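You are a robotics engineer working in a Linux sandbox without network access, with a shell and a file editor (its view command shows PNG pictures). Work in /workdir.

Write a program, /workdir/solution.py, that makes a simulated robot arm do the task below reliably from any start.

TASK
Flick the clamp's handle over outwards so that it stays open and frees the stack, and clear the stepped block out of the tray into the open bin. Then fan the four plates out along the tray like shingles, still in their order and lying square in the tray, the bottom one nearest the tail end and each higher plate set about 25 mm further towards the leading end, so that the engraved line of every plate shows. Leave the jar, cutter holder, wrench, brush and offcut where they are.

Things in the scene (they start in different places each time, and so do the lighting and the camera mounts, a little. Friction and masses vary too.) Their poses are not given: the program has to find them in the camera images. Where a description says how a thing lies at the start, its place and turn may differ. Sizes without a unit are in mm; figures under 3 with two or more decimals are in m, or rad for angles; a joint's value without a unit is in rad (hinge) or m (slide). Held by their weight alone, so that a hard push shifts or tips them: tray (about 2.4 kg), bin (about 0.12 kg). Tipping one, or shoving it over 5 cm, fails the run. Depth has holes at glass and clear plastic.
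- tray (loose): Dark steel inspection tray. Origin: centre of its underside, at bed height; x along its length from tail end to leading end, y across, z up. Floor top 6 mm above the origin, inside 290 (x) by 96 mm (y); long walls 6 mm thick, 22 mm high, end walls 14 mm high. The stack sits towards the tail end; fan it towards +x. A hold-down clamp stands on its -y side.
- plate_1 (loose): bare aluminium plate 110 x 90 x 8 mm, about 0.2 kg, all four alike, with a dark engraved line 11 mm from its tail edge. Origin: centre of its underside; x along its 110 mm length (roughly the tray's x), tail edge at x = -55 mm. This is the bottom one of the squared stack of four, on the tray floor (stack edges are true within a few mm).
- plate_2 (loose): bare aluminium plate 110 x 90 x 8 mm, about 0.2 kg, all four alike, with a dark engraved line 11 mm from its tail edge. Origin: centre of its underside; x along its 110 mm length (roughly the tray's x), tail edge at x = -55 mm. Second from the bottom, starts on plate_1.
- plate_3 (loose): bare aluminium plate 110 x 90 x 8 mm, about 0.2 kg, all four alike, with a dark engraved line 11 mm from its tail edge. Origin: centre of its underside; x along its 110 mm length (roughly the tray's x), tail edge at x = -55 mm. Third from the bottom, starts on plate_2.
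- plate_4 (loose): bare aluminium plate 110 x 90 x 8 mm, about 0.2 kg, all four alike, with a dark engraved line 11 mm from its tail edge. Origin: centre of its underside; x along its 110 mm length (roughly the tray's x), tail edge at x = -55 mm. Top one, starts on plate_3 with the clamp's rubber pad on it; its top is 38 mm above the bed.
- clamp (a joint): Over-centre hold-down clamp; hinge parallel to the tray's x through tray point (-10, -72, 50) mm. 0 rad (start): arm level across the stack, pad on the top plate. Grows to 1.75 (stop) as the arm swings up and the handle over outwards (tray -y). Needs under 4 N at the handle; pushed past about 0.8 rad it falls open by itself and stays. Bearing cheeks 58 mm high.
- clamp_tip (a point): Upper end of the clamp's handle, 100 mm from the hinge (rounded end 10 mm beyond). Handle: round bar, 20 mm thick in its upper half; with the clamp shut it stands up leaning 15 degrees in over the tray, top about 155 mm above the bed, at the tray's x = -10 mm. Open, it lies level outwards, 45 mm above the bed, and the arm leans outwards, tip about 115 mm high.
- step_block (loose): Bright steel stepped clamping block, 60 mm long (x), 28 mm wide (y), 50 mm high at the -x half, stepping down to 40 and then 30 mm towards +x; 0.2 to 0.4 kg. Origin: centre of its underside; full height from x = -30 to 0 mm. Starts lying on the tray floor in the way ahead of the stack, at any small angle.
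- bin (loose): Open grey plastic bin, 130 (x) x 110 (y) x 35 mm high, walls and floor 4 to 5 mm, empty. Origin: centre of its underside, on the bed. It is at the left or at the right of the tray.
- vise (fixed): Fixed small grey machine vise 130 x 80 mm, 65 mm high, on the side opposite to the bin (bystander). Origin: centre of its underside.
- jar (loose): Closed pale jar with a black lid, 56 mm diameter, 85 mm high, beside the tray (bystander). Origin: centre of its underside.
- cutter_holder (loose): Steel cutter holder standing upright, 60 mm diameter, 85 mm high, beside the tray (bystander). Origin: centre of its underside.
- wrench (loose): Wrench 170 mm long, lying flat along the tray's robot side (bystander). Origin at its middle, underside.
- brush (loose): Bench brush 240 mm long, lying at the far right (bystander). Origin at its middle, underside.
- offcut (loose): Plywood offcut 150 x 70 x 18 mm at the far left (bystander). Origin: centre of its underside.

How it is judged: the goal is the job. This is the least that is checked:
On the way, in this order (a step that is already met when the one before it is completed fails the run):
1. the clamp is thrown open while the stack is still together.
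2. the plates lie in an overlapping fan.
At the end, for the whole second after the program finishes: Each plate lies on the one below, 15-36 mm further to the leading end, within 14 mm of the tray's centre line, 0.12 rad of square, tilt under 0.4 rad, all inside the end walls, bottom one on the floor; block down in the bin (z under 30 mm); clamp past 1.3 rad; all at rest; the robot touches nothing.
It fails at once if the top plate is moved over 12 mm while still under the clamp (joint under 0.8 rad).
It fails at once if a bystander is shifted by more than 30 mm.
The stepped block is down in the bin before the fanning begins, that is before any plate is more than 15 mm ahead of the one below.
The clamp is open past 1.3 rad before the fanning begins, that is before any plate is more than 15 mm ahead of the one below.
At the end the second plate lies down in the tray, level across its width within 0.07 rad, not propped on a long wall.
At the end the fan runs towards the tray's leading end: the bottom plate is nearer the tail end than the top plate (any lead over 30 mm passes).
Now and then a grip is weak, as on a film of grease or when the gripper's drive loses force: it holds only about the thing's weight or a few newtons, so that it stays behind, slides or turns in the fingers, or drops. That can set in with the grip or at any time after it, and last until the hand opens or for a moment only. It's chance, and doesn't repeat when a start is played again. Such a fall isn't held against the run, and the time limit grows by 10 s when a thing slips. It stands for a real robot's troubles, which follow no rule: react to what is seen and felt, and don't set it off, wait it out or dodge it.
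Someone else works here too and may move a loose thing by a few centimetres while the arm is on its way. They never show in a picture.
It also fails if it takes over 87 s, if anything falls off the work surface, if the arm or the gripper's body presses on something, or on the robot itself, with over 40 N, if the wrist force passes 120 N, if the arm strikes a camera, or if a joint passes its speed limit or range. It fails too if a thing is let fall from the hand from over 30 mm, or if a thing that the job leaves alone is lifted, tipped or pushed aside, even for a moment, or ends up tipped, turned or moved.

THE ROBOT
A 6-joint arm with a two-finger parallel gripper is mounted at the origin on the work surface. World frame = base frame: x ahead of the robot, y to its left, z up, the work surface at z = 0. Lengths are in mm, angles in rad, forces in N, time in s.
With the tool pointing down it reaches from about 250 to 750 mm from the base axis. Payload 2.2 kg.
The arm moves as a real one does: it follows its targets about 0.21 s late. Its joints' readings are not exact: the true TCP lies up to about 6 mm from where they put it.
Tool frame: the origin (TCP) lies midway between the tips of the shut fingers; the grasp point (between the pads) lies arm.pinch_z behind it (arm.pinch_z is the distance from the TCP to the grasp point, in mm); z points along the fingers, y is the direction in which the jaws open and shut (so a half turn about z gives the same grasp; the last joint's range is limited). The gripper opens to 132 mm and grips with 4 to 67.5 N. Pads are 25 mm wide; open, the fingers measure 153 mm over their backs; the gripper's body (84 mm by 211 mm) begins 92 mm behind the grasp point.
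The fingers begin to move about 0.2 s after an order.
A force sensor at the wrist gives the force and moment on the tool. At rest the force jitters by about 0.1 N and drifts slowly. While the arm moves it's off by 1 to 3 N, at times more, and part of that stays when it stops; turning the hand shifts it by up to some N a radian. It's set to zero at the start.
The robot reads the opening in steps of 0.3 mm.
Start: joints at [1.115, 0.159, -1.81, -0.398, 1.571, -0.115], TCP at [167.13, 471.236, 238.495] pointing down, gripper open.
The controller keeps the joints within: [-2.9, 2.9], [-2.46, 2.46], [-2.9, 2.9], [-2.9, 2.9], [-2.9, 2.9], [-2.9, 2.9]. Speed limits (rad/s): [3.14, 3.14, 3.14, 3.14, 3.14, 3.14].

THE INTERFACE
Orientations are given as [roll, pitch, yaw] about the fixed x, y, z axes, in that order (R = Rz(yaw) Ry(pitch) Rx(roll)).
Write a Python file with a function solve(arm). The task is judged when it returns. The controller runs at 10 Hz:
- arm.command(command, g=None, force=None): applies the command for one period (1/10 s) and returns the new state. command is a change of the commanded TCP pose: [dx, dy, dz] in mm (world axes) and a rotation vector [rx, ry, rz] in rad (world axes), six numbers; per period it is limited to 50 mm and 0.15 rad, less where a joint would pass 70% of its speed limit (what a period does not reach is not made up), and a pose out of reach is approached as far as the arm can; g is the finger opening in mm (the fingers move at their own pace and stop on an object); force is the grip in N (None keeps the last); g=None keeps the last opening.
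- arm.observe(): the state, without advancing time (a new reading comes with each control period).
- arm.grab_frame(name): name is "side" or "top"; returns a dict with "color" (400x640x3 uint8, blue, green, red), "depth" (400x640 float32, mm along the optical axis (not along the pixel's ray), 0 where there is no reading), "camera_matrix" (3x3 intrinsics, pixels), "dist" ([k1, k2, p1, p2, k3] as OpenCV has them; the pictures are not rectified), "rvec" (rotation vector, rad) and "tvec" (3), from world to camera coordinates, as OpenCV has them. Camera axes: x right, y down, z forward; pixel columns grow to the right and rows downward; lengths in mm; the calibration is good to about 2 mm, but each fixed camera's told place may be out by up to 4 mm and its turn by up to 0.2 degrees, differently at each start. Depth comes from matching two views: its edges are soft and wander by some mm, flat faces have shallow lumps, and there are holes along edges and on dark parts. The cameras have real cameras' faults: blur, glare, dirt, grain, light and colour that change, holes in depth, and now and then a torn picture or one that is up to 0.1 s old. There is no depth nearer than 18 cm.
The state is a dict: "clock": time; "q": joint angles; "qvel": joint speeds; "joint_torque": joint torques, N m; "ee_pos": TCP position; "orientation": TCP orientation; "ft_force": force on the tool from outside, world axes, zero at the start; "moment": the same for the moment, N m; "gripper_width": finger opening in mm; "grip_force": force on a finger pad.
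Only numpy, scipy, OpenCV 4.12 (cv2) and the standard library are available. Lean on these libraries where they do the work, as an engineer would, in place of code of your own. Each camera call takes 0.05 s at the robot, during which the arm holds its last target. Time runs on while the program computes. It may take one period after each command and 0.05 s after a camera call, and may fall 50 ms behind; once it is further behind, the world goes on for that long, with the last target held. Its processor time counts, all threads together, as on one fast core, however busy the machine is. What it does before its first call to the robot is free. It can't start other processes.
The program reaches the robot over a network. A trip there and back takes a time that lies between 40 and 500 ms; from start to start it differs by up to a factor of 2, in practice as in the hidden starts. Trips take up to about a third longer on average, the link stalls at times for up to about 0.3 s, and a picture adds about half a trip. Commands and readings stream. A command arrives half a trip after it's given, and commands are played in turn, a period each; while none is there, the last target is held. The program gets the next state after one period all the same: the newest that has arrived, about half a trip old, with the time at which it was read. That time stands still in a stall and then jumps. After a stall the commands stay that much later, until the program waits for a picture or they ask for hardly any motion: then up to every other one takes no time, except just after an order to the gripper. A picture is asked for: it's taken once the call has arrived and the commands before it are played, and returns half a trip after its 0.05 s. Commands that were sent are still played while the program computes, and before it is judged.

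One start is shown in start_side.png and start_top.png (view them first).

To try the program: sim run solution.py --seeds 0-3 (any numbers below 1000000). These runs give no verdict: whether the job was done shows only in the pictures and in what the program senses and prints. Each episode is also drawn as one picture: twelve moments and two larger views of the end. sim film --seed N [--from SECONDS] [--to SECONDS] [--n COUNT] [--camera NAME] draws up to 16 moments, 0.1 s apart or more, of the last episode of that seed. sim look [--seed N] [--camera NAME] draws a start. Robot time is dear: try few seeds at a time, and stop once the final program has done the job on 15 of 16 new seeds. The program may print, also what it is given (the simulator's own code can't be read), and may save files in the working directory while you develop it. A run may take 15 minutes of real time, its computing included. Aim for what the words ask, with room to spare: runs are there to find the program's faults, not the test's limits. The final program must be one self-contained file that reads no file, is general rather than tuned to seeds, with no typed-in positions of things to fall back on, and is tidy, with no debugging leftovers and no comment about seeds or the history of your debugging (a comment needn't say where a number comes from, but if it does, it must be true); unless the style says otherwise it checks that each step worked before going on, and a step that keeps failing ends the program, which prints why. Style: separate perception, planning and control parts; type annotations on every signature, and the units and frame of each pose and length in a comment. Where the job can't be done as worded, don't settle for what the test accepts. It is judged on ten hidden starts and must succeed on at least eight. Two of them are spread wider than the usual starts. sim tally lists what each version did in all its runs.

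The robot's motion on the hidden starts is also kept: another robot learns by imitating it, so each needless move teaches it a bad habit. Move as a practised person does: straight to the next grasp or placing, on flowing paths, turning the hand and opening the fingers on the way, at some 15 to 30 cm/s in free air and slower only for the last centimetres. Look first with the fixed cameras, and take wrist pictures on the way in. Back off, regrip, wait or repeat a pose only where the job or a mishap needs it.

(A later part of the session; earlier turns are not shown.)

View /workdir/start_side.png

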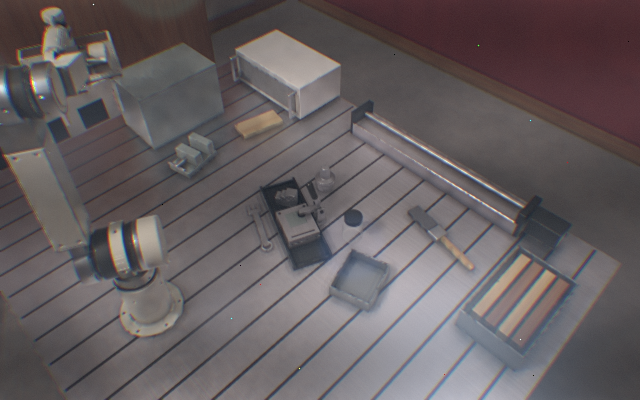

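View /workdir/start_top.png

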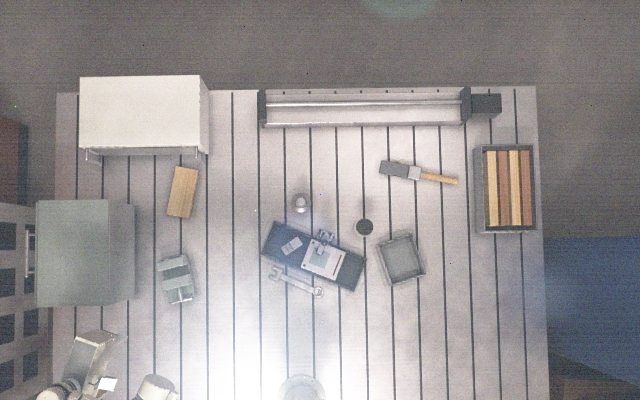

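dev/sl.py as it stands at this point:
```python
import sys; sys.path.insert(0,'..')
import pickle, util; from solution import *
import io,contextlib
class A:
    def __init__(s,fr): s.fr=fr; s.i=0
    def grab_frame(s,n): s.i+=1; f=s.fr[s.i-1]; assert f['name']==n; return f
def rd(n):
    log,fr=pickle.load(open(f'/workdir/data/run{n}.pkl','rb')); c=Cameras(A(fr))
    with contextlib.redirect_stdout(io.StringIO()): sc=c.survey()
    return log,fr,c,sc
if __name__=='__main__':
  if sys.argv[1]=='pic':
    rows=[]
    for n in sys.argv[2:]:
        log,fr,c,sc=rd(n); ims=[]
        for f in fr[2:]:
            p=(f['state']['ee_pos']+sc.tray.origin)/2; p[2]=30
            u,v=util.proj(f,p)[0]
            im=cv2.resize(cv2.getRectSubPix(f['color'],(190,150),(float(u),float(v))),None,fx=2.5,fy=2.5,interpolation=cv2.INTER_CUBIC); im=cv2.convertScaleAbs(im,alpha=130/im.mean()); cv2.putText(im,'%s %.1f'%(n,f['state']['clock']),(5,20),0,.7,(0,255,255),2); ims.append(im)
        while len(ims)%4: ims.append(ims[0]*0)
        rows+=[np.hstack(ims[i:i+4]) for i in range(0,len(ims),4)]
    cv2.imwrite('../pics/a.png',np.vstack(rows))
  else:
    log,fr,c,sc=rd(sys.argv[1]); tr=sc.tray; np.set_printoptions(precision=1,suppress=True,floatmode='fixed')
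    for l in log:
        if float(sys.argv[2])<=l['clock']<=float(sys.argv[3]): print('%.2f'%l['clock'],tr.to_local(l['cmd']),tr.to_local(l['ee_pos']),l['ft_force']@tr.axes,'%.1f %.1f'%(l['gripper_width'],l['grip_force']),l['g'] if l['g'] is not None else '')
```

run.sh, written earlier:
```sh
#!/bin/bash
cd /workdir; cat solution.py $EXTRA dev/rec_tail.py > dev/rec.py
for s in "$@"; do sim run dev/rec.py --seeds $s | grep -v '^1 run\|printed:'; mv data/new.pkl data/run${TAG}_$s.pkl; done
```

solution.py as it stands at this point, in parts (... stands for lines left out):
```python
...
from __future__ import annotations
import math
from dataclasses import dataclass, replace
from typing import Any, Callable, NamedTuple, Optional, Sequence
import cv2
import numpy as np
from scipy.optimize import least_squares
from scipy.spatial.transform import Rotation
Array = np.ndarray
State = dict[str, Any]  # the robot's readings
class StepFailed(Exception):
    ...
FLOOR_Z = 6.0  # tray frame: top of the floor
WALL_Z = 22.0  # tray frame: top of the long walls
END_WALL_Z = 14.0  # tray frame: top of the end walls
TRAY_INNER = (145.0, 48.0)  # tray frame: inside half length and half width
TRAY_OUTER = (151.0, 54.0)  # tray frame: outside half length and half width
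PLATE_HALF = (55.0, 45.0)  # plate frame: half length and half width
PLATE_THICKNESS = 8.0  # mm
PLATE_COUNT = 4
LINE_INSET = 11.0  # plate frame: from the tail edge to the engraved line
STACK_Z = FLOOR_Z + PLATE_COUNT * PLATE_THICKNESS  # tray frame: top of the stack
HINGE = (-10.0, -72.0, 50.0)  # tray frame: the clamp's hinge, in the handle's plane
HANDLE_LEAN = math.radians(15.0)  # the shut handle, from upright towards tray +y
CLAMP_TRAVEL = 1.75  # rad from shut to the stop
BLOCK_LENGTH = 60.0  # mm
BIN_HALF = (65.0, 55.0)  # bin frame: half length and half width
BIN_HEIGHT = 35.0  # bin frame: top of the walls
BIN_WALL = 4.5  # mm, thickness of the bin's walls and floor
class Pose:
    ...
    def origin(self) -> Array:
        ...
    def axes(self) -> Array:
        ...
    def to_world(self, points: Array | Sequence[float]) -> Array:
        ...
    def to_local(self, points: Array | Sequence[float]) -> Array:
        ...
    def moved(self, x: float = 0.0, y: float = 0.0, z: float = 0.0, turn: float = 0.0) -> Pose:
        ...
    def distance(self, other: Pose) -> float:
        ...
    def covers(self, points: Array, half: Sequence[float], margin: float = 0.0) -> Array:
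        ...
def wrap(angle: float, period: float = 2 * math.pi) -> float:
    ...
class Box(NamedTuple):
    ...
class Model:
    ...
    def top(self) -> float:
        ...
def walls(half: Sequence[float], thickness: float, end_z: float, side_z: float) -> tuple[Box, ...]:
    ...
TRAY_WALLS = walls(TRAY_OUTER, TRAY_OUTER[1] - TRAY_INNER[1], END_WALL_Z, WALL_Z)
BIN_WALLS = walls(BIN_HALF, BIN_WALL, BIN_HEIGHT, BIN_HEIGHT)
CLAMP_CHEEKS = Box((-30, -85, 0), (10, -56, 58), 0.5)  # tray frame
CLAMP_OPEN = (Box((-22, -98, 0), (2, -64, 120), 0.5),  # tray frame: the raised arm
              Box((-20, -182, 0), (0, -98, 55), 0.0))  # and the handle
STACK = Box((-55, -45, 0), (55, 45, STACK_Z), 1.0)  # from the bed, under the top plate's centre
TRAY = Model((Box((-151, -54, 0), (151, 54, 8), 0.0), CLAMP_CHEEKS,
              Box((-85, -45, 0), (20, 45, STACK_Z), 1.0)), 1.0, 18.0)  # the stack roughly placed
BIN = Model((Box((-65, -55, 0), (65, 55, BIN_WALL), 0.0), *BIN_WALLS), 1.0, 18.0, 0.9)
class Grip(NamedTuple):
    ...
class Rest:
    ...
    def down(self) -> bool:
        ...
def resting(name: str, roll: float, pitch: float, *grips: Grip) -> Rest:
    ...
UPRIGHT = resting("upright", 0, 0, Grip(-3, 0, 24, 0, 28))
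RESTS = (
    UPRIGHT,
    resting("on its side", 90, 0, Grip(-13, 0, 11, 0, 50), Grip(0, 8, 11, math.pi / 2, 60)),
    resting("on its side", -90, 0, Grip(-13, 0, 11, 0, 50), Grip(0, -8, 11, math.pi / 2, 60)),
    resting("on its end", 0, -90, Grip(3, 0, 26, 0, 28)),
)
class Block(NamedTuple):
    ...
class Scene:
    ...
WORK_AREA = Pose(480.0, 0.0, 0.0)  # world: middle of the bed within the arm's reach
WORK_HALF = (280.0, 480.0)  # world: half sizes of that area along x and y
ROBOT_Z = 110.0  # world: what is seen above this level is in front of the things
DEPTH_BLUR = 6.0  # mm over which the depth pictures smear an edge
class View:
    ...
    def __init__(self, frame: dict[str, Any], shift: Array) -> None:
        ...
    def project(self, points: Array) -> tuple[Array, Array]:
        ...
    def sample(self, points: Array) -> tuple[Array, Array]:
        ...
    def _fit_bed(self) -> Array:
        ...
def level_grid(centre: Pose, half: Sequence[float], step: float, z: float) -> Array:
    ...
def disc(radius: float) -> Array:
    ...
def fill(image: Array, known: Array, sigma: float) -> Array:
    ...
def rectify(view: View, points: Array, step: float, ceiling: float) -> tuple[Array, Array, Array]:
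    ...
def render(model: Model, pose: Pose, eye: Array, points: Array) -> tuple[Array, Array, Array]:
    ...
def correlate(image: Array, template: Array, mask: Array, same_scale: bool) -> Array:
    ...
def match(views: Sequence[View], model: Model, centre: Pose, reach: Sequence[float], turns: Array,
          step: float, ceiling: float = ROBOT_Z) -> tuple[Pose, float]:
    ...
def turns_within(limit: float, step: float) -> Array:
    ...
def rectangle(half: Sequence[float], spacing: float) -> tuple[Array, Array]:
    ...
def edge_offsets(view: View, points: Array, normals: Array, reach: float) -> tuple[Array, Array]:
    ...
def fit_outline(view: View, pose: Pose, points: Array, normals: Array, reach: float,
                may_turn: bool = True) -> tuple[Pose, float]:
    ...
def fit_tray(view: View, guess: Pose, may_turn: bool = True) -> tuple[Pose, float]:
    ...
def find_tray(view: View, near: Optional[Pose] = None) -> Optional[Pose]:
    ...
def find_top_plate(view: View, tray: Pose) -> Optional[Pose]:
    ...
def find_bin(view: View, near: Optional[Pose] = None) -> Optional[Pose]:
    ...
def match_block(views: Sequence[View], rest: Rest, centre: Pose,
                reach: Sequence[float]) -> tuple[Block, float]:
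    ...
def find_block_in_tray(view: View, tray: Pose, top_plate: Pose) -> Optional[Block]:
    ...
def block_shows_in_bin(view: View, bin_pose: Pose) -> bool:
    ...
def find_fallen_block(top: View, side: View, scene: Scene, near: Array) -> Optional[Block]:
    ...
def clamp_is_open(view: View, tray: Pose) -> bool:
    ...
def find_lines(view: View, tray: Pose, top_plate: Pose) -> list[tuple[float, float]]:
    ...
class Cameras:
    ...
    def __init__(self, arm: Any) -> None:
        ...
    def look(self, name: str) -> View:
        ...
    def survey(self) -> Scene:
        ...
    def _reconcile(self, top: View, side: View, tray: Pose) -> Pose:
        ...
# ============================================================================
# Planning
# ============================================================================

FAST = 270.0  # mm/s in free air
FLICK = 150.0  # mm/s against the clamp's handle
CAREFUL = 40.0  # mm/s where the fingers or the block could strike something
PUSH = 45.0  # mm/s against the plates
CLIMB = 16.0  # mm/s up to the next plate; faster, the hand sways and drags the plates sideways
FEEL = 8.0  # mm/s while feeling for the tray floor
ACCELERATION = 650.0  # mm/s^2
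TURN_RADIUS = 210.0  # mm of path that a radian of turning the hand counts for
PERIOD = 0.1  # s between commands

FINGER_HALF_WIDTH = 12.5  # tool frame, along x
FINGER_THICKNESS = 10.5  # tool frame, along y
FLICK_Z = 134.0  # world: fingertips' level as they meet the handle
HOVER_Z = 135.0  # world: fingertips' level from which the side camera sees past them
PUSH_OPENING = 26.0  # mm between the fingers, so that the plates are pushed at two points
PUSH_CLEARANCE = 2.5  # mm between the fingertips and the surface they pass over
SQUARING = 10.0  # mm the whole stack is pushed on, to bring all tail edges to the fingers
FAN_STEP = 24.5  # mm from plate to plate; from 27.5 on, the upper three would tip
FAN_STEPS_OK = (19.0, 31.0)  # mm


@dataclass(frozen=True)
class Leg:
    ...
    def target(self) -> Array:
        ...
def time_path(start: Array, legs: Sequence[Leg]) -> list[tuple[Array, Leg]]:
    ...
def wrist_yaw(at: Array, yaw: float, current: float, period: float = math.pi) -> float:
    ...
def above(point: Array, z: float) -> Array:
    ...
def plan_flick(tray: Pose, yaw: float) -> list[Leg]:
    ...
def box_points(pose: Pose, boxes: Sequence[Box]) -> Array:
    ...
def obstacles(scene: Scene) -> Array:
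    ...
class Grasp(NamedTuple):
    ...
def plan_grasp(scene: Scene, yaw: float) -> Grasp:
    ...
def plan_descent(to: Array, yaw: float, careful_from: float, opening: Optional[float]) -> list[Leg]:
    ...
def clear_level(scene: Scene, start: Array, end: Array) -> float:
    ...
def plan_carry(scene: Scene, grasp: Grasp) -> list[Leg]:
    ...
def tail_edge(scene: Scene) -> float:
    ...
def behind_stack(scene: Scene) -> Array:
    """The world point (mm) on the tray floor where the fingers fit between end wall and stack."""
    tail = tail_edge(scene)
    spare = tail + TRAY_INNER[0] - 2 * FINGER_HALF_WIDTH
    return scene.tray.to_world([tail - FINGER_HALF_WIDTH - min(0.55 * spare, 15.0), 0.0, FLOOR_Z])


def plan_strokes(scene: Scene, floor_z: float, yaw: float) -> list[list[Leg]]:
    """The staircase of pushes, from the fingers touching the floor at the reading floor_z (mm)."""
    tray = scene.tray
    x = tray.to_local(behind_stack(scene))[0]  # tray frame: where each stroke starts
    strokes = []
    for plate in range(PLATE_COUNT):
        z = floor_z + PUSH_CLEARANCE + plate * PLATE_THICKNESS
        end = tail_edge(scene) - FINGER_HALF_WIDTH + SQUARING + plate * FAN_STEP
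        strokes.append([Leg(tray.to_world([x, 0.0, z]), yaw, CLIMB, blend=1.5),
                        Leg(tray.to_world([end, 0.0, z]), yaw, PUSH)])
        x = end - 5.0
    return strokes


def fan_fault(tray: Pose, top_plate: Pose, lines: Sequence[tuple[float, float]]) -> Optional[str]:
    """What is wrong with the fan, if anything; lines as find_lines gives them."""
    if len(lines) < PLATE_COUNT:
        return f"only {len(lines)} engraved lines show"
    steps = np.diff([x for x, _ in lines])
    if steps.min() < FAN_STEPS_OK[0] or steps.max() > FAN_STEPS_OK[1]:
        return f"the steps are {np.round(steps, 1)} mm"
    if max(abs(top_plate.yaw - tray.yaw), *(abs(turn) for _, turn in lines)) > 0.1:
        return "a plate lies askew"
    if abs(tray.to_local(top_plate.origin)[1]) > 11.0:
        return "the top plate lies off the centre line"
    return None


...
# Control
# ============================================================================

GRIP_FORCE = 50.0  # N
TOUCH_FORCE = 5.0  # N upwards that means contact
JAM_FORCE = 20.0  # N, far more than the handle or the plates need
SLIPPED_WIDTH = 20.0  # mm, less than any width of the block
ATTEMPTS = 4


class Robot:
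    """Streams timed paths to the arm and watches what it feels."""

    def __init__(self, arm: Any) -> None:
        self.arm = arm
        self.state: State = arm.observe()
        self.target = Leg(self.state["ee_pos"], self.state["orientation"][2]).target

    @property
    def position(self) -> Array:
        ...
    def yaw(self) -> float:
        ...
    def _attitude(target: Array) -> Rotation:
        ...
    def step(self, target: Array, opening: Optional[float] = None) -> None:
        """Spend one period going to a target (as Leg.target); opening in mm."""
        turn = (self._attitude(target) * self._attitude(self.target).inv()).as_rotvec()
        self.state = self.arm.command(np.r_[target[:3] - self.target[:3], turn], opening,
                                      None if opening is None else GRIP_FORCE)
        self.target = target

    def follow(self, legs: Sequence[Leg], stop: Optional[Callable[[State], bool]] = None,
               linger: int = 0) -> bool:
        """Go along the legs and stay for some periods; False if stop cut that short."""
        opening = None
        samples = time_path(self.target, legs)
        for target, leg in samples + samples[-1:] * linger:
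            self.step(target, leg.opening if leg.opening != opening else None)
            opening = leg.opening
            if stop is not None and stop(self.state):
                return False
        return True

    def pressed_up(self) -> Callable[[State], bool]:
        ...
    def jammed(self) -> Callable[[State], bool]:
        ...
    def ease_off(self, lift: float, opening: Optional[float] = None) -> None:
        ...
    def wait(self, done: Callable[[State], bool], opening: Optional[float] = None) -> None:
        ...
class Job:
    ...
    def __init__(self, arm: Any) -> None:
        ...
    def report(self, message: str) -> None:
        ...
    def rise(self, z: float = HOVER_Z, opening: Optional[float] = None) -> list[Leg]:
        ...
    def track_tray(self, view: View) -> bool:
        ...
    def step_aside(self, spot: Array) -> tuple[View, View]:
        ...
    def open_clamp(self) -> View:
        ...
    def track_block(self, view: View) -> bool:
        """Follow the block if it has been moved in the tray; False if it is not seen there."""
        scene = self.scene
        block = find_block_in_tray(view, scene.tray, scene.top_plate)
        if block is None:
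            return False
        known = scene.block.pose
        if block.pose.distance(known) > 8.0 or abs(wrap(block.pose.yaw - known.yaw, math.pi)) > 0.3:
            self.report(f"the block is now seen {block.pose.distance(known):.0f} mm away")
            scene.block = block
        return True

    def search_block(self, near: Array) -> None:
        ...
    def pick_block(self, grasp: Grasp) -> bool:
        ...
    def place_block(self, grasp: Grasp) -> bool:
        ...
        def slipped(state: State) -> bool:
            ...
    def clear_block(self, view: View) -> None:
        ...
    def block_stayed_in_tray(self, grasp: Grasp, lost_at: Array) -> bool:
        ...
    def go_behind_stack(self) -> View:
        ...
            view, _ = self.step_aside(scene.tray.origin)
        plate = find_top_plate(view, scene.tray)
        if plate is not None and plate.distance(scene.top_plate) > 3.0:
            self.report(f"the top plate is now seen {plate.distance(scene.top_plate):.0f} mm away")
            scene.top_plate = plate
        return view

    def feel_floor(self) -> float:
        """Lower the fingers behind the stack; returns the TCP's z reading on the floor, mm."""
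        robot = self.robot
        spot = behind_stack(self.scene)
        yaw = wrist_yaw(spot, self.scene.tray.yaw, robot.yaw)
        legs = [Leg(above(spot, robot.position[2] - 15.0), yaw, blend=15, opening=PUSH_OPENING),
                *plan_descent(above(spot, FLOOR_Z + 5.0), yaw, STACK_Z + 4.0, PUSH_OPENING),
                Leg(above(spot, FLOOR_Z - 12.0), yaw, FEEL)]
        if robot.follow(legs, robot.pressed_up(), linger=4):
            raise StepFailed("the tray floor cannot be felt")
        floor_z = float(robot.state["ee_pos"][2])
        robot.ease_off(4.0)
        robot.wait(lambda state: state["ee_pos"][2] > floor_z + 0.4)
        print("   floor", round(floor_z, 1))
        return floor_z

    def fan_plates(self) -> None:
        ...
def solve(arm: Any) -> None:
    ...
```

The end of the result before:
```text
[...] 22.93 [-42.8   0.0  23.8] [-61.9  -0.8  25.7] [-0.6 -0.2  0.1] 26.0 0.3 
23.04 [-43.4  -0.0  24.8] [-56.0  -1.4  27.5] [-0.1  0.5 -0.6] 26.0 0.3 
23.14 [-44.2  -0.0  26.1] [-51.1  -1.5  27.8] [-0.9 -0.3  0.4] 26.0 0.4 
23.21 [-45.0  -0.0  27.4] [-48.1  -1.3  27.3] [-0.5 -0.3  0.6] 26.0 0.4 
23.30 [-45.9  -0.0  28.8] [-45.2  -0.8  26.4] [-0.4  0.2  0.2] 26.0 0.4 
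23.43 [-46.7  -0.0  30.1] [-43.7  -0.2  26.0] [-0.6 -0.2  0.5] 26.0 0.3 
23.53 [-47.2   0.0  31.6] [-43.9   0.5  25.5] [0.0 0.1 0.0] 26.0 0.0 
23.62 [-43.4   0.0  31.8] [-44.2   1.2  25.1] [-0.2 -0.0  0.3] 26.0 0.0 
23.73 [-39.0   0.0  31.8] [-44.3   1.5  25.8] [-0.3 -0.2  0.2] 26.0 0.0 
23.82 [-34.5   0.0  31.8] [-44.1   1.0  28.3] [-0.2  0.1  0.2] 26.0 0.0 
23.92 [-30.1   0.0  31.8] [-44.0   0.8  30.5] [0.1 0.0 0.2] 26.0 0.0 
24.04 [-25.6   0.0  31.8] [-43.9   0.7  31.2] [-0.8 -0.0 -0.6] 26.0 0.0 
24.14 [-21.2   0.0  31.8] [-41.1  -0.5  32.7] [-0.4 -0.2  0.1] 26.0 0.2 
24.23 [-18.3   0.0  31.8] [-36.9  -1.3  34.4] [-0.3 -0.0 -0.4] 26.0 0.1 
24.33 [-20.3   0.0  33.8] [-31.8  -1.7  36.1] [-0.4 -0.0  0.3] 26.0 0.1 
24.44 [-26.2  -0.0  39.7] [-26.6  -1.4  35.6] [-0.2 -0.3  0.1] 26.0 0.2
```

```bash
cd /workdir/dev; cat > marg.py <<'E'
from sl import *
for n in sys.argv[1:]:
    log,fr,c,sc=rd(n); tr=sc.tray
    C=np.array([tr.to_local(l['cmd']) for l in log]); P=np.array([tr.to_local(l['ee_pos']) for l in log])
    i0=int(np.argmin(C[:,2])); fz=P[i0,2]; e0=tail_edge(sc)-12.5+SQUARING
    out=[]; ie=i0+int(np.argmax(P[i0:,0]*(P[i0:,2]<45)-1e3*(P[i0:,2]>=45)))
    for k in range(4):
        a,b=e0+(k-1)*FAN_STEP+(.3 if k else 14),e0+k*FAN_STEP-1.5
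        m=np.arange(i0,ie+1); m=m[(P[m,0]>a)&(P[m,0]<b)]
        z=P[m,2]-fz-8*k; out.append('z %.1f..%.1f dy %4.1f'%(z.min(),z.max(),P[m[-1],1]-P[m[0],1]))
    print(n,'r %.0f yaw %.2f'%(np.hypot(tr.x,tr.y),tr.yaw),' | '.join(out))
E
python3 marg.py _15 _2 _3 _4 _0 _7 _9
```

```text
_15 r 572 yaw 1.19 z 4.0..4.7 dy  0.2 | z 2.5..6.4 dy -1.7 | z 2.7..6.5 dy -0.9 | z 3.4..6.7 dy  0.2
_2 r 567 yaw 1.23 z 5.3..5.5 dy -0.8 | z 2.2..4.8 dy -1.3 | z 2.9..6.1 dy -1.1 | z 2.7..6.4 dy  0.3
_3 r 523 yaw 1.64 z 3.4..6.9 dy -1.4 | z 3.5..4.2 dy  0.6 | z 3.5..4.4 dy  0.3 | z 3.5..5.6 dy -0.6
_4 r 510 yaw 1.21 z 4.0..4.7 dy  0.4 | z 3.2..6.0 dy -1.2 | z 3.5..6.1 dy -0.5 | z 3.9..6.4 dy  0.8
_0 r 565 yaw 1.16 z 4.0..4.8 dy  1.1 | z 1.3..8.7 dy -0.2 | z 2.9..7.0 dy  0.9 | z 2.7..6.1 dy -0.8
_7 r 555 yaw 1.34 z 4.1..6.3 dy  1.7 | z 0.8..8.5 dy -0.2 | z 2.3..6.5 dy  1.3 | z 2.4..6.1 dy -0.4
_9 r 602 yaw 1.80 z 3.1..10.0 dy -1.6 | z 3.0..9.4 dy -0.2 | z 2.8..9.4 dy  0.1 | z 2.7..4.8 dy  1.3
```

```bash
cd /workdir; python3 - <<'E'
s=open('solution.py').read()
def rep(a,b):
    global s
    assert s.count(a)==1,a
    s=s.replace(a,b)
def between(a,b,new):
    global s
    i=s.index(a); j=s.index(b,i) if b else len(s); s=s[:i]+new+s[j:]
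rep("PUSH = 45.0","PUSH = 34.0")
rep("CLIMB = 16.0","CLIMB = 18.0")
rep("PUSH_CLEARANCE = 2.5","PUSH_CLEARANCE = 2.1")
rep("SQUARING = 10.0","SQUARING = 11.0")
rep("min(0.55 * spare, 15.0)","min(0.42 * spare, 12.0)")
rep("distance(known) > 8.0 or abs(wrap(block.pose.yaw - known.yaw, math.pi)) > 0.3","distance(known) > 11.0 or abs(wrap(block.pose.yaw - known.yaw, math.pi)) > 0.35")
between("def plan_strokes(","def fan_fault",'''def plan_strokes(scene: Scene, touch: Array, yaw: float) -> list[list[Leg]]:
    """The staircase of pushes, from the TCP's reading (world, mm) on the floor behind the stack."""
    tray = scene.tray
    x = tray.to_local(touch)[0]  # tray frame: where the next stroke starts
    strokes = []
    for plate in range(PLATE_COUNT):
        z = touch[2] + PUSH_CLEARANCE + plate * PLATE_THICKNESS
        end = tail_edge(scene) - FINGER_HALF_WIDTH + SQUARING + plate * FAN_STEP
        strokes.append([Leg(tray.to_world([x, 0.0, z]), yaw, CLIMB, blend=1.5),
                        Leg(tray.to_world([end, 0.0, z]), yaw, PUSH)])
        x = end - 5.0
    return strokes


def plan_withdrawal(scene: Scene, start: Array, yaw: float) -> list[Leg]:
    """Back and up from the last push (world, mm), until the overhead camera sees the whole fan."""
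    x, _, z = scene.tray.to_local(start)
    return [Leg(scene.tray.to_world([x - 12.0, 0.0, z + 12.0]), yaw, blend=8),
            Leg(scene.tray.to_world([tail_edge(scene) - 85.0, 0.0, HOVER_Z]), yaw)]


def plan_gathering(scene: Scene, fanned_top: Pose, floor_z: float, yaw: float) -> list[Leg]:
    """Push the upper plates back over the bottom one, from the leading end.

    floor_z is the TCP's reading on the tray floor, mm.
    """
    tray = scene.tray
    reach = PLATE_HALF[0] + FINGER_HALF_WIDTH  # from a plate's centre to the TCP at its edge
    z = floor_z + PUSH_CLEARANCE + PLATE_THICKNESS
    start = tray.to_world([tray.to_local(fanned_top.origin)[0] + reach + 14.0, 0.0, z])
    end = tray.to_local(scene.top_plate.origin)[0] + reach + SQUARING / 2
    yaw = wrist_yaw(start, tray.yaw, yaw)
    return [Leg(above(start, HOVER_Z), yaw, blend=25, opening=PUSH_OPENING),
            *plan_descent(start, yaw, STACK_Z + 4.0, PUSH_OPENING),
            Leg(tray.to_world([end, 0.0, z]), yaw, PUSH),
            Leg(tray.to_world([end + 10.0, 0.0, z + 4.0]), yaw, PUSH)]


''')
between("def fan_fault(","    if len(lines)",'''def fan_fault(view: View, tray: Pose) -> Optional[str]:
    """What is wrong with the fan in a picture, if anything."""
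    top_plate = find_top_plate(view, tray)
    if top_plate is None:
        return "the top plate is not seen"
    lines = find_lines(view, tray, top_plate)
    print("   fan", np.round(np.diff([x for x, _ in lines]), 1), np.round([a for _, a in lines], 2), "%.1f %.2f" % (tray.to_local(top_plate.origin)[1], top_plate.yaw - tray.yaw), "tail4 %.1f" % (lines[-1][0] - 11))
''')
between("    def feel_floor(",None,'''    def feel_floor(self) -> Array:
        """Lower the fingers behind the stack; returns the TCP's reading on the floor (world, mm)."""
        robot, tray = self.robot, self.scene.tray
        spot = behind_stack(self.scene)
        yaw = wrist_yaw(spot, tray.yaw, robot.yaw)
        level = robot.position[2] - (15.0 if np.linalg.norm((spot - robot.position)[:2]) < 50 else 0)
        legs = [Leg(above(spot, level), yaw, blend=15, opening=PUSH_OPENING),
                *plan_descent(above(spot, FLOOR_Z + 5.0), yaw, STACK_Z + 4.0, PUSH_OPENING)]
        pressed = robot.pressed_up()
        for attempt in range(ATTEMPTS):
            if robot.follow([*legs, Leg(above(spot, FLOOR_Z - 12.0), yaw, FEEL)], pressed, linger=4):
                break
            touch = above(spot, robot.state["ee_pos"][2])
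            robot.ease_off(4.0)
            robot.wait(lambda state: state["ee_pos"][2] > touch[2] + 0.4)
            excess = touch[2] - FLOOR_Z
            print("   floor %.1f tail4 meant %.1f" % (touch[2], tail_edge(self.scene) + SQUARING + 3 * FAN_STEP))
            if excess < (6.5 if attempt else 4.5):
                return touch
            on_end_wall = attempt == 0 and touch[2] < END_WALL_Z + 4.0  # or else on a plate
            self.report(f"the fingers touch {excess:.0f} mm above the floor")
            spot = spot + tray.axes[:, 0] * (7.0 if on_end_wall else -8.0)
            legs = [Leg(above(spot, robot.position[2]), yaw, PUSH)]
        raise StepFailed("the tray floor cannot be felt behind the stack")

    def fan_plates(self) -> None:
        """Fan the stack from above its tail end; a faulty fan is gathered up and made again."""
        robot, scene = self.robot, self.scene
        while True:
            touch = self.feel_floor()
            jammed = robot.jammed()
            if not all(robot.follow(legs, jammed) for legs in plan_strokes(scene, touch, robot.yaw)):
                robot.ease_off(2.0)
            robot.follow(plan_withdrawal(scene, robot.position, robot.yaw), linger=1)
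            view = self.cameras.look("top")
            self.track_tray(view)
            if fan_fault(view, scene.tray) is None:
                return
            view, _ = self.step_aside(scene.tray.origin)
            fault = fan_fault(view, scene.tray)
            if fault is None:
                return
            top_plate = find_top_plate(view, scene.tray)
            if top_plate is None or robot.state["clock"] > LAST_REFAN:
                raise StepFailed(f"the fan is faulty: {fault}")
            self.report(f"fanning again, as {fault}")
            if not robot.follow(plan_gathering(scene, top_plate, touch[2], robot.yaw), robot.jammed()):
                robot.ease_off(5.0)
            self.go_behind_stack()


def solve(arm: Any) -> None:
    cv2.setNumThreads(1)
    try:
        job = Job(arm)
        view = job.open_clamp()
        job.report("the clamp is open")
        job.clear_block(view)
        job.report("the block is in the bin")
        job.fan_plates()
        job.report("the plates are fanned")
    except StepFailed as failure:
        print(f"Stopped: {failure}")
''')
rep("ATTEMPTS = 4","ATTEMPTS = 4\nLAST_REFAN = 62.0  # s on the clock after which there is no time to make the fan again")
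rep("""            self.step(target, leg.opening if leg.opening != opening else None)
            opening = leg.opening
""","""            self.step(target, leg.opening)
""")
rep("        opening = None\n        samples","        samples")
rep('''        self.state = self.arm.command(np.r_[target[:3] - self.target[:3], turn], opening,
                                      None if opening is None else GRIP_FORCE)
        self.target = target
''','''        order = {} if opening in (None, self.opening) else {"g": opening, "force": GRIP_FORCE}
        self.state = self.arm.command(np.r_[target[:3] - self.target[:3], turn], **order)
        self.target, self.opening = target, order.get("g", self.opening)
''')
rep('''self.state["orientation"][2]).target
''','''self.state["orientation"][2]).target
        self.opening: Optional[float] = None  # mm, as last ordered
''')
open('solution.py','w').write(s)
E
cat > dev/drop.py <<'E'

# development only: let go at a given share of the first carry, stop before the fan unless told otherwise
_F,_FAN=map(float,open('/workdir/dev/dropcfg').read().split())
_pb=Job.place_block; _done=[]
def _place(self,grasp):
    if _done: return _pb(self,grasp)
    _done.append(1); r=self.robot; st=r.step; n=[0]; L=np.linalg.norm((self.scene.bin.origin-grasp.at)[:2])
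    def step(t,o=None):
        d=np.linalg.norm((t[:3]-grasp.at)[:2])
        if n[0] or d>(_F if _F>0 else L+_F): n[0]+=1
        st(t,34.0 if n[0]==1 else 0.0 if n[0]==3 else o)
    r.step=step
    try: return _pb(self,grasp)
    finally: r.step=st
Job.place_block=_place
if not _FAN: Job.fan_plates=lambda s:None
E
export EXTRA=dev/drop.py TAG=d
echo 150 0 > dev/dropcfg; dev/run.sh 12; echo 70 1 > dev/dropcfg; dev/run.sh 10; echo 185 1 > dev/dropcfg; dev/run.sh 5;  echo -90 0 > dev/dropcfg; dev/run.sh 13; cd dev; python3 sl.py pic d_12 d_10 d_5 d_13
```

View /workdir/pics/a.png

```text
seed 12: ran (23.79 s, 1.01 s of it while the program computed)
  peaks (forces smoothed over 0.04 s; joint_speed as a share of its limit): {'wrist_N': 46.97, 'joint_speed': 0.24}
       gap [0.  7.9 0. ] 0.79
       block 86.8 11.0 0.47 sc 0.94
       bin 322 316 0.12 sc 0.80
      5.2 s  the clamp is open
       block 85.8 8.7 0.62 sc 0.85
      9.4 s  the block is not in the hand
       bin 321 320 0.02 sc 0.64
       fallen 35 at [414. 272.  30.] 0.0 ['0.90', '0.76', '0.76', '0.82']
     11.8 s  the block is found upright
       bin 325 312 0.02 sc 0.65
       in bin 0.88
     22.0 s  the block is in the bin
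     22.0 s  the plates are fanned
seed 12 drawn, picture: /workdir/pics/film_31_12.png
seed 10: ran (35.93 s, 1.25 s of it while the program computed)
  peaks (forces smoothed over 0.04 s; joint_speed as a share of its limit): {'wrist_N': 31.14, 'joint_speed': 0.31}
       gap [ 4.5 -0.3  0. ] 0.56
       block 90.1 0.0 0.52 sc 0.91
       bin 351 -245 0.12 sc 0.82
      5.5 s  the tray is now seen 5 mm away
      5.5 s  the clamp is open
       block 91.5 -1.4 0.64 sc 0.88
      9.6 s  the block is not in the hand
     12.0 s  the tray is now seen 4 mm away
       bin 351 -245 0.12 sc 0.81
       fallen 39 at [521. 159.  30.] 6.0 ['0.78', '0.53', '0.52', '0.72']
     12.0 s  the block is found upright
       bin 351 -245 0.12 sc 0.63
       in bin 0.56
       in bin 0.71
     23.1 s  the block is in the bin
       floor 5.4 tail4 meant -6.4
       fan [24.5 24.7 23.2] [ 0.    0.    0.   -0.02] -4.6 -0.01 tail4 -10.4
     34.0 s  the plates are fanned
seed 10 drawn, picture: /workdir/pics/film_32_10.png
seed 5: ran (36.18 s, 1.04 s of it while the program computed)
  peaks (forces smoothed over 0.04 s; joint_speed as a share of its limit): {'wrist_N': 36.11, 'joint_speed': 0.27}
       gap [ 1.6 -0.2  0. ] 0.92
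       block 73.1 -2.3 0.52 sc 0.93
       bin 359 -309 0.12 sc 0.83
      5.5 s  the clamp is open
       block 75.8 -3.0 0.52 sc 0.82
     10.4 s  the block is not in the hand
       bin 359 -309 0.12 sc 0.81
       fallen 36 at [ 437. -138.   30.] 0.0 ['0.94', '0.72', '0.72', '0.87']
     13.0 s  the block is found upright
       bin 360 -313 0.12 sc 0.57
       in bin 0.63
     23.8 s  the block is in the bin
       floor 5.5 tail4 meant -14.4
       fan [24.7 24.9 23.3] [ 0.   -0.02  0.    0.  ] -3.2 -0.01 tail4 -18.4
     34.3 s  the plates are fanned
seed 5 drawn, picture: /workdir/pics/film_33_5.png
seed 13: ran (27.4 s, 0.99 s of it while the program computed)
  peaks (forces smoothed over 0.04 s; joint_speed as a share of its limit): {'wrist_N': 5.79, 'joint_speed': 0.25}; upsets: ['bin was moved 32 mm at 2.4 s']
       gap [-2.3  6.7  0. ] 0.92
       block 77.1 8.0 0.05 sc 0.93
       bin 451 267 0.36 sc 0.83
      5.9 s  the clamp is open
       block 79.1 8.0 0.05 sc 0.87
       bin 434 244 0.36 sc 0.72
     11.0 s  the block is not in the hand
       bin 434 244 0.36 sc 0.83
       fallen 38 at [495. 138.  30.] 0.0 ['0.92', '0.63', '0.64', '0.95']
     13.4 s  the block is found on its end
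       bin 434 244 0.26 sc 0.57
       in bin 0.79
     25.3 s  the block is in the bin
     25.3 s  the plates are fanned
seed 13 drawn, picture: /workdir/pics/film_34_13.png
```

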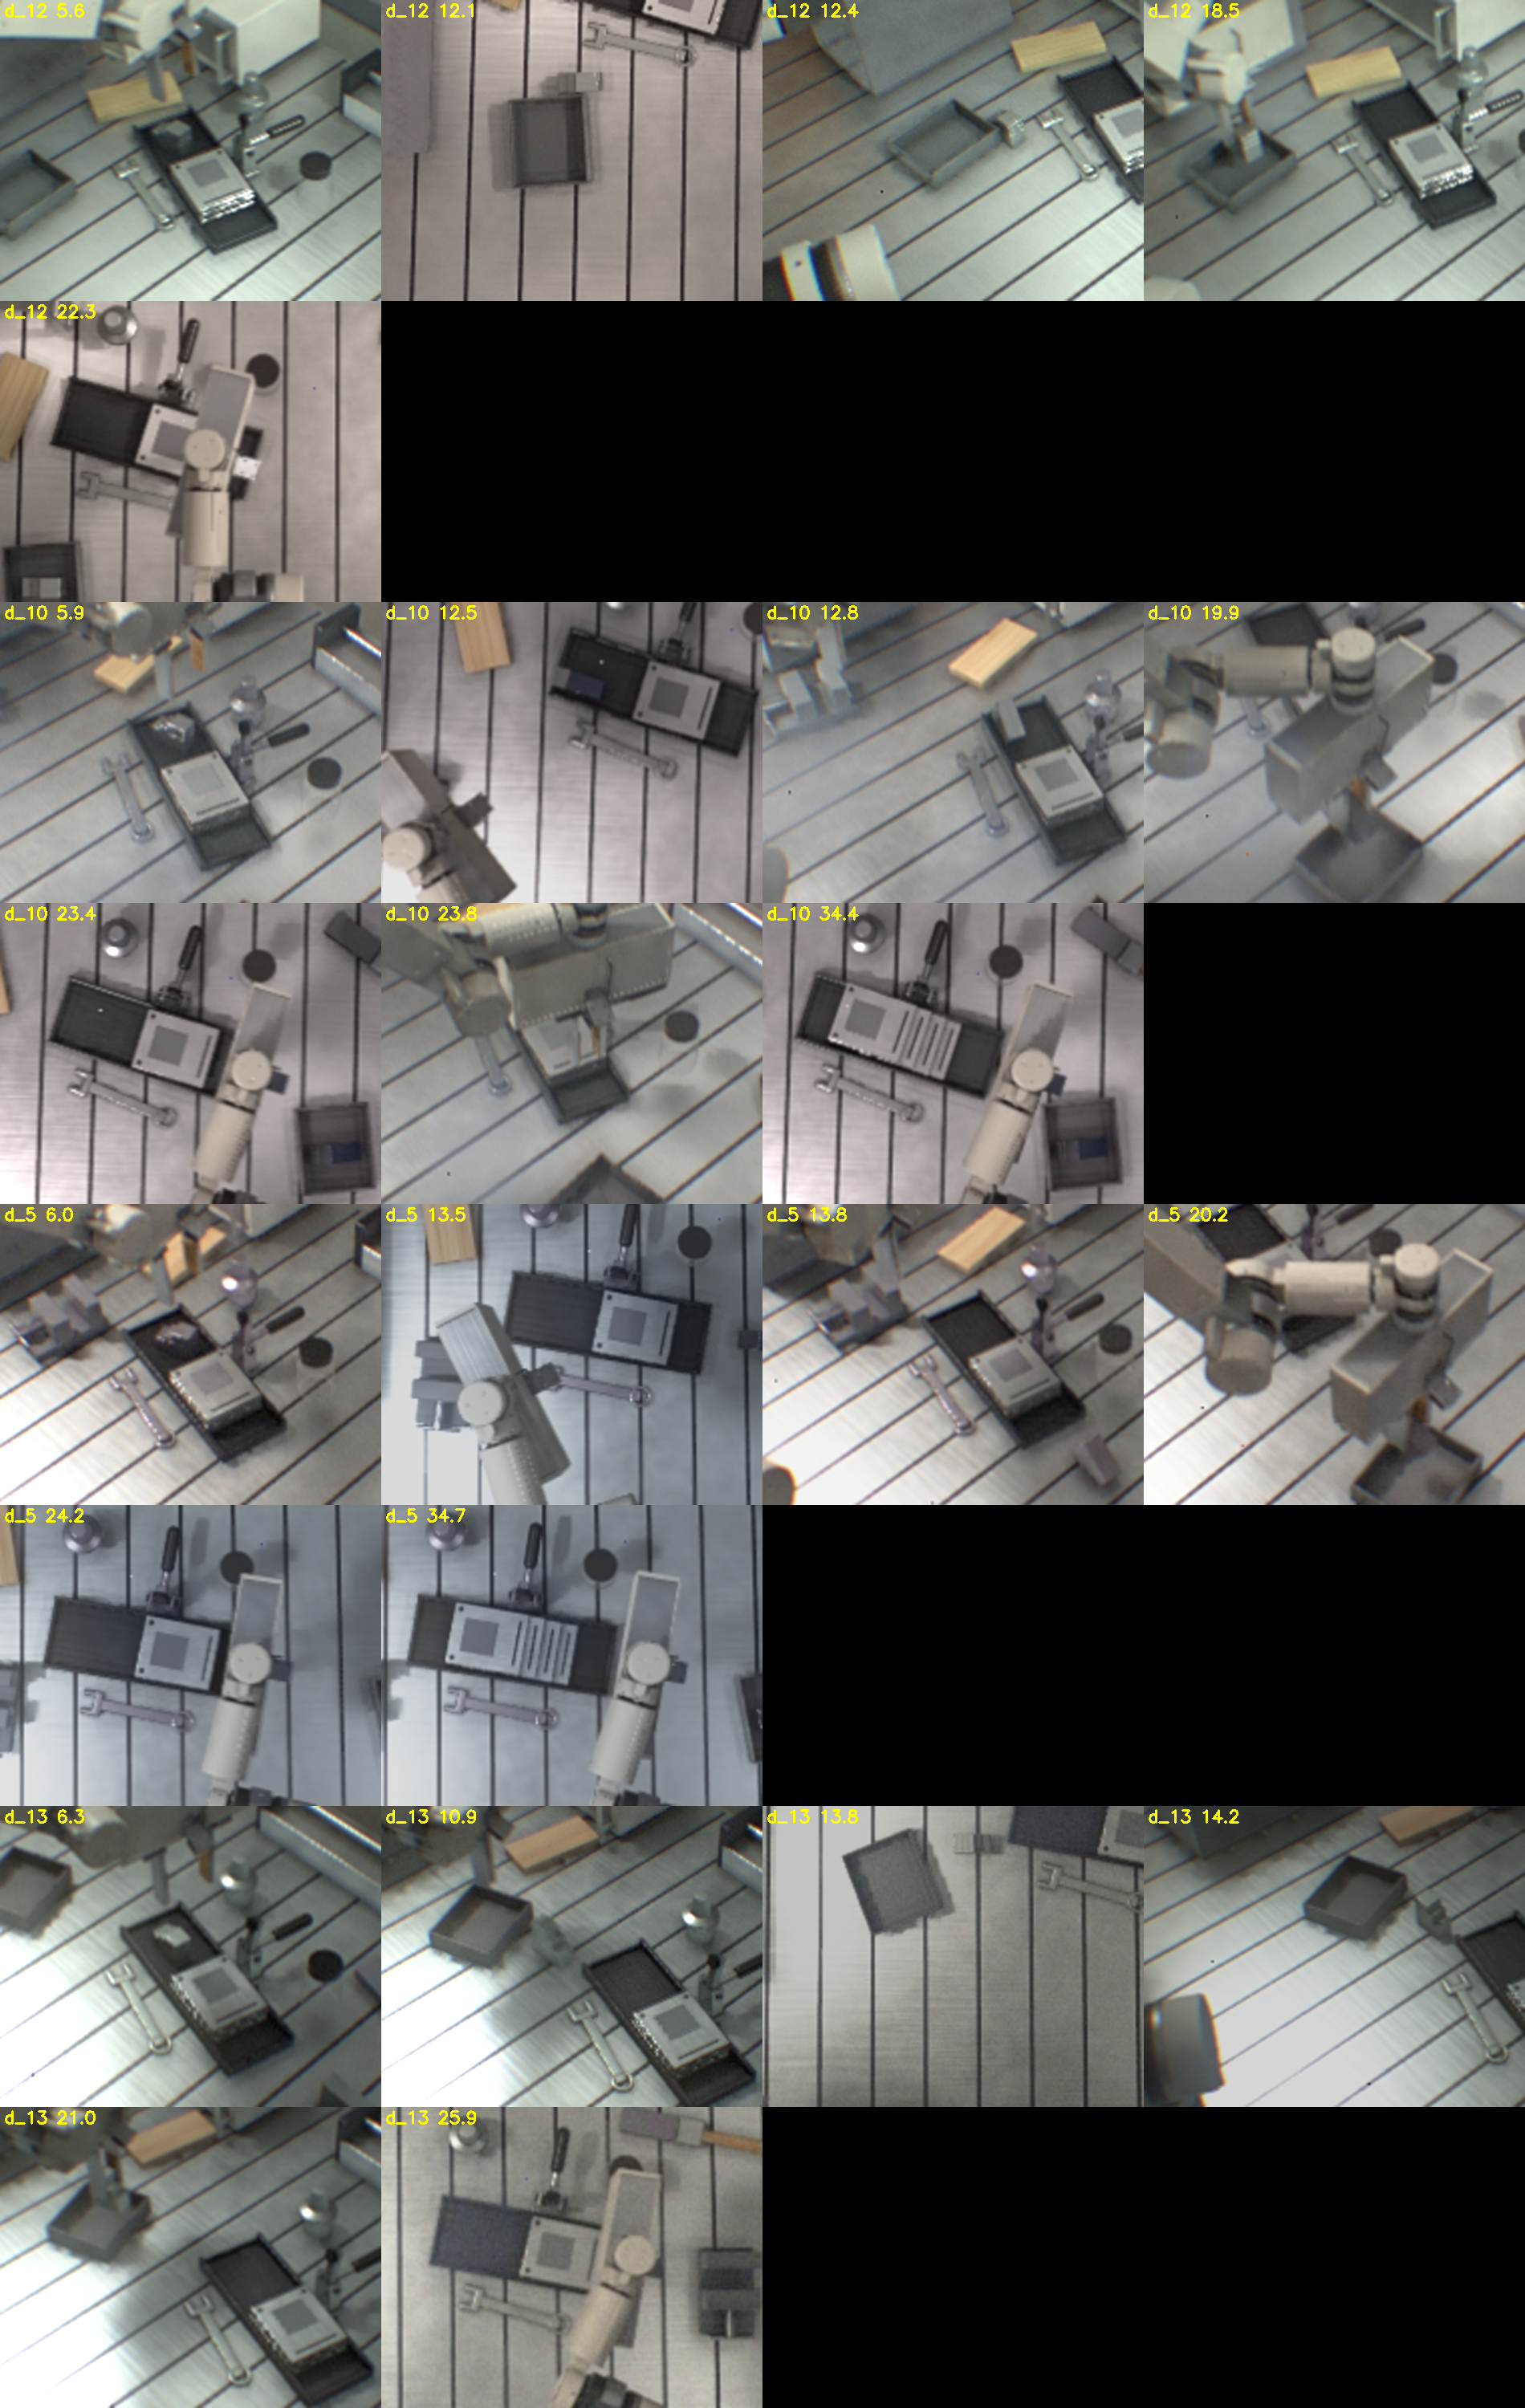

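```bash
cd /workdir/dev; python3 - <<'E'
from sl import *
rows=[]
for n,p in (('d_12',(414,272)),('d_10',(521,159)),('d_5',(437,-138)),('d_13',(495,138))):
    log,fr,c,sc=rd(n)
    F=np.array([np.linalg.norm(l['ft_force']) for l in log]); 
    for l,f in zip(log,F):
        if f>14: print(n,'%.1f'%l['clock'],l['cmd'].round(),l['ee_pos'].round(),l['ft_force'].round(),l['gripper_width'])
    i=[k for k in range(2,len(fr)-1) if fr[k]['name']=='top' and fr[k+1]['name']=='side'][0]; ims=[]
    for f in fr[i:i+2]:
        v=View(f,c.shifts[f['name']]); g,h=v.sample(level_grid(Pose(*p,np.pi),(70,70),.4,30))
        zc=cv2.applyColorMap(np.clip((np.nan_to_num(h)+10)*255/80,0,255).astype(np.uint8),cv2.COLORMAP_TURBO); zc[np.isnan(h)]=0
        ims+=[cv2.cvtColor(cv2.normalize(g,None,0,255,32).astype(np.uint8),8),zc]
    rows.append(np.hstack(ims))
cv2.imwrite('../pics/a.png',np.vstack(rows))
E
python3 marg.py d_10 d_5
```

View /workdir/pics/a.png

```text
d_12 16.6 [418. 278.  24.] [419. 278.  34.] [-4. -5. 20.] 50.090999999999994
d_12 16.7 [418. 278.  24.] [422. 280.  34.] [-3. -8. 37.] 50.090999999999994
d_12 16.8 [418. 278.  24.] [425. 280.  34.] [ -1. -10.  44.] 50.090999999999994
d_12 16.9 [418. 278.  24.] [426. 280.  34.] [-0. -9. 43.] 46.695
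d_12 17.0 [418. 278.  24.] [426. 280.  32.] [ 3. -3. 28.] 27.733999999999998
d_12 17.1 [418. 278.  27.] [426. 280.  32.] [-4. -6. 38.] 27.733999999999998
d_12 17.2 [418. 278.  35.] [426. 280.  32.] [-4. -6. 38.] 27.733999999999998
d_12 17.3 [418. 278.  49.] [426. 280.  32.] [-4. -6. 39.] 27.733999999999998
d_12 17.4 [418. 278.  66.] [426. 280.  32.] [ 5. -0. 26.] 27.733999999999998
d_12 19.8 [325. 312.  28.] [327. 314.  37.] [-3. -4. 16.] 27.733999999999998
d_12 19.9 [325. 312.  28.] [329. 316.  37.] [-7. -5. 34.] 27.733999999999998
d_10 26.5 [476. -78.   0.] [476. -78.   5.] [-8.  2. 16.] 26.036
d_10 26.6 [476. -78.   9.] [477. -78.   5.] [-9.  1. 19.] 26.036
d_10 26.7 [476. -78.   9.] [477. -78.   5.] [-9.  1. 23.] 26.036
d_10 26.8 [476. -78.   9.] [478. -79.   5.] [-11.   1.  29.] 26.036
d_10 26.9 [476. -78.   9.] [478. -79.   5.] [-10.   1.  29.] 26.036
d_5 26.9 [444. -29.   0.] [445. -28.   6.] [-7.  1. 14.] 26.036
d_5 27.0 [445. -28.  10.] [445. -28.   5.] [-10.   1.  22.] 26.036
d_5 27.1 [445. -28.  10.] [446. -29.   6.] [-11.  -0.  29.] 26.036
d_5 27.2 [445. -28.  10.] [447. -29.   6.] [-13.  -0.  36.] 26.036
d_5 27.3 [445. -28.  10.] [447. -29.   6.] [-11.  -0.  32.] 26.036
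d_10 r 512 yaw 1.26 z 3.5..3.7 dy -0.4 | z 2.7..4.8 dy -0.8 | z 2.5..5.4 dy -0.9 | z 2.6..5.6 dy  0.0
d_5 r 475 yaw 1.39 z 3.8..4.2 dy -0.5 | z 2.7..4.2 dy -0.6 | z 2.9..5.1 dy -0.7 | z 2.9..5.3 dy  0.5
```

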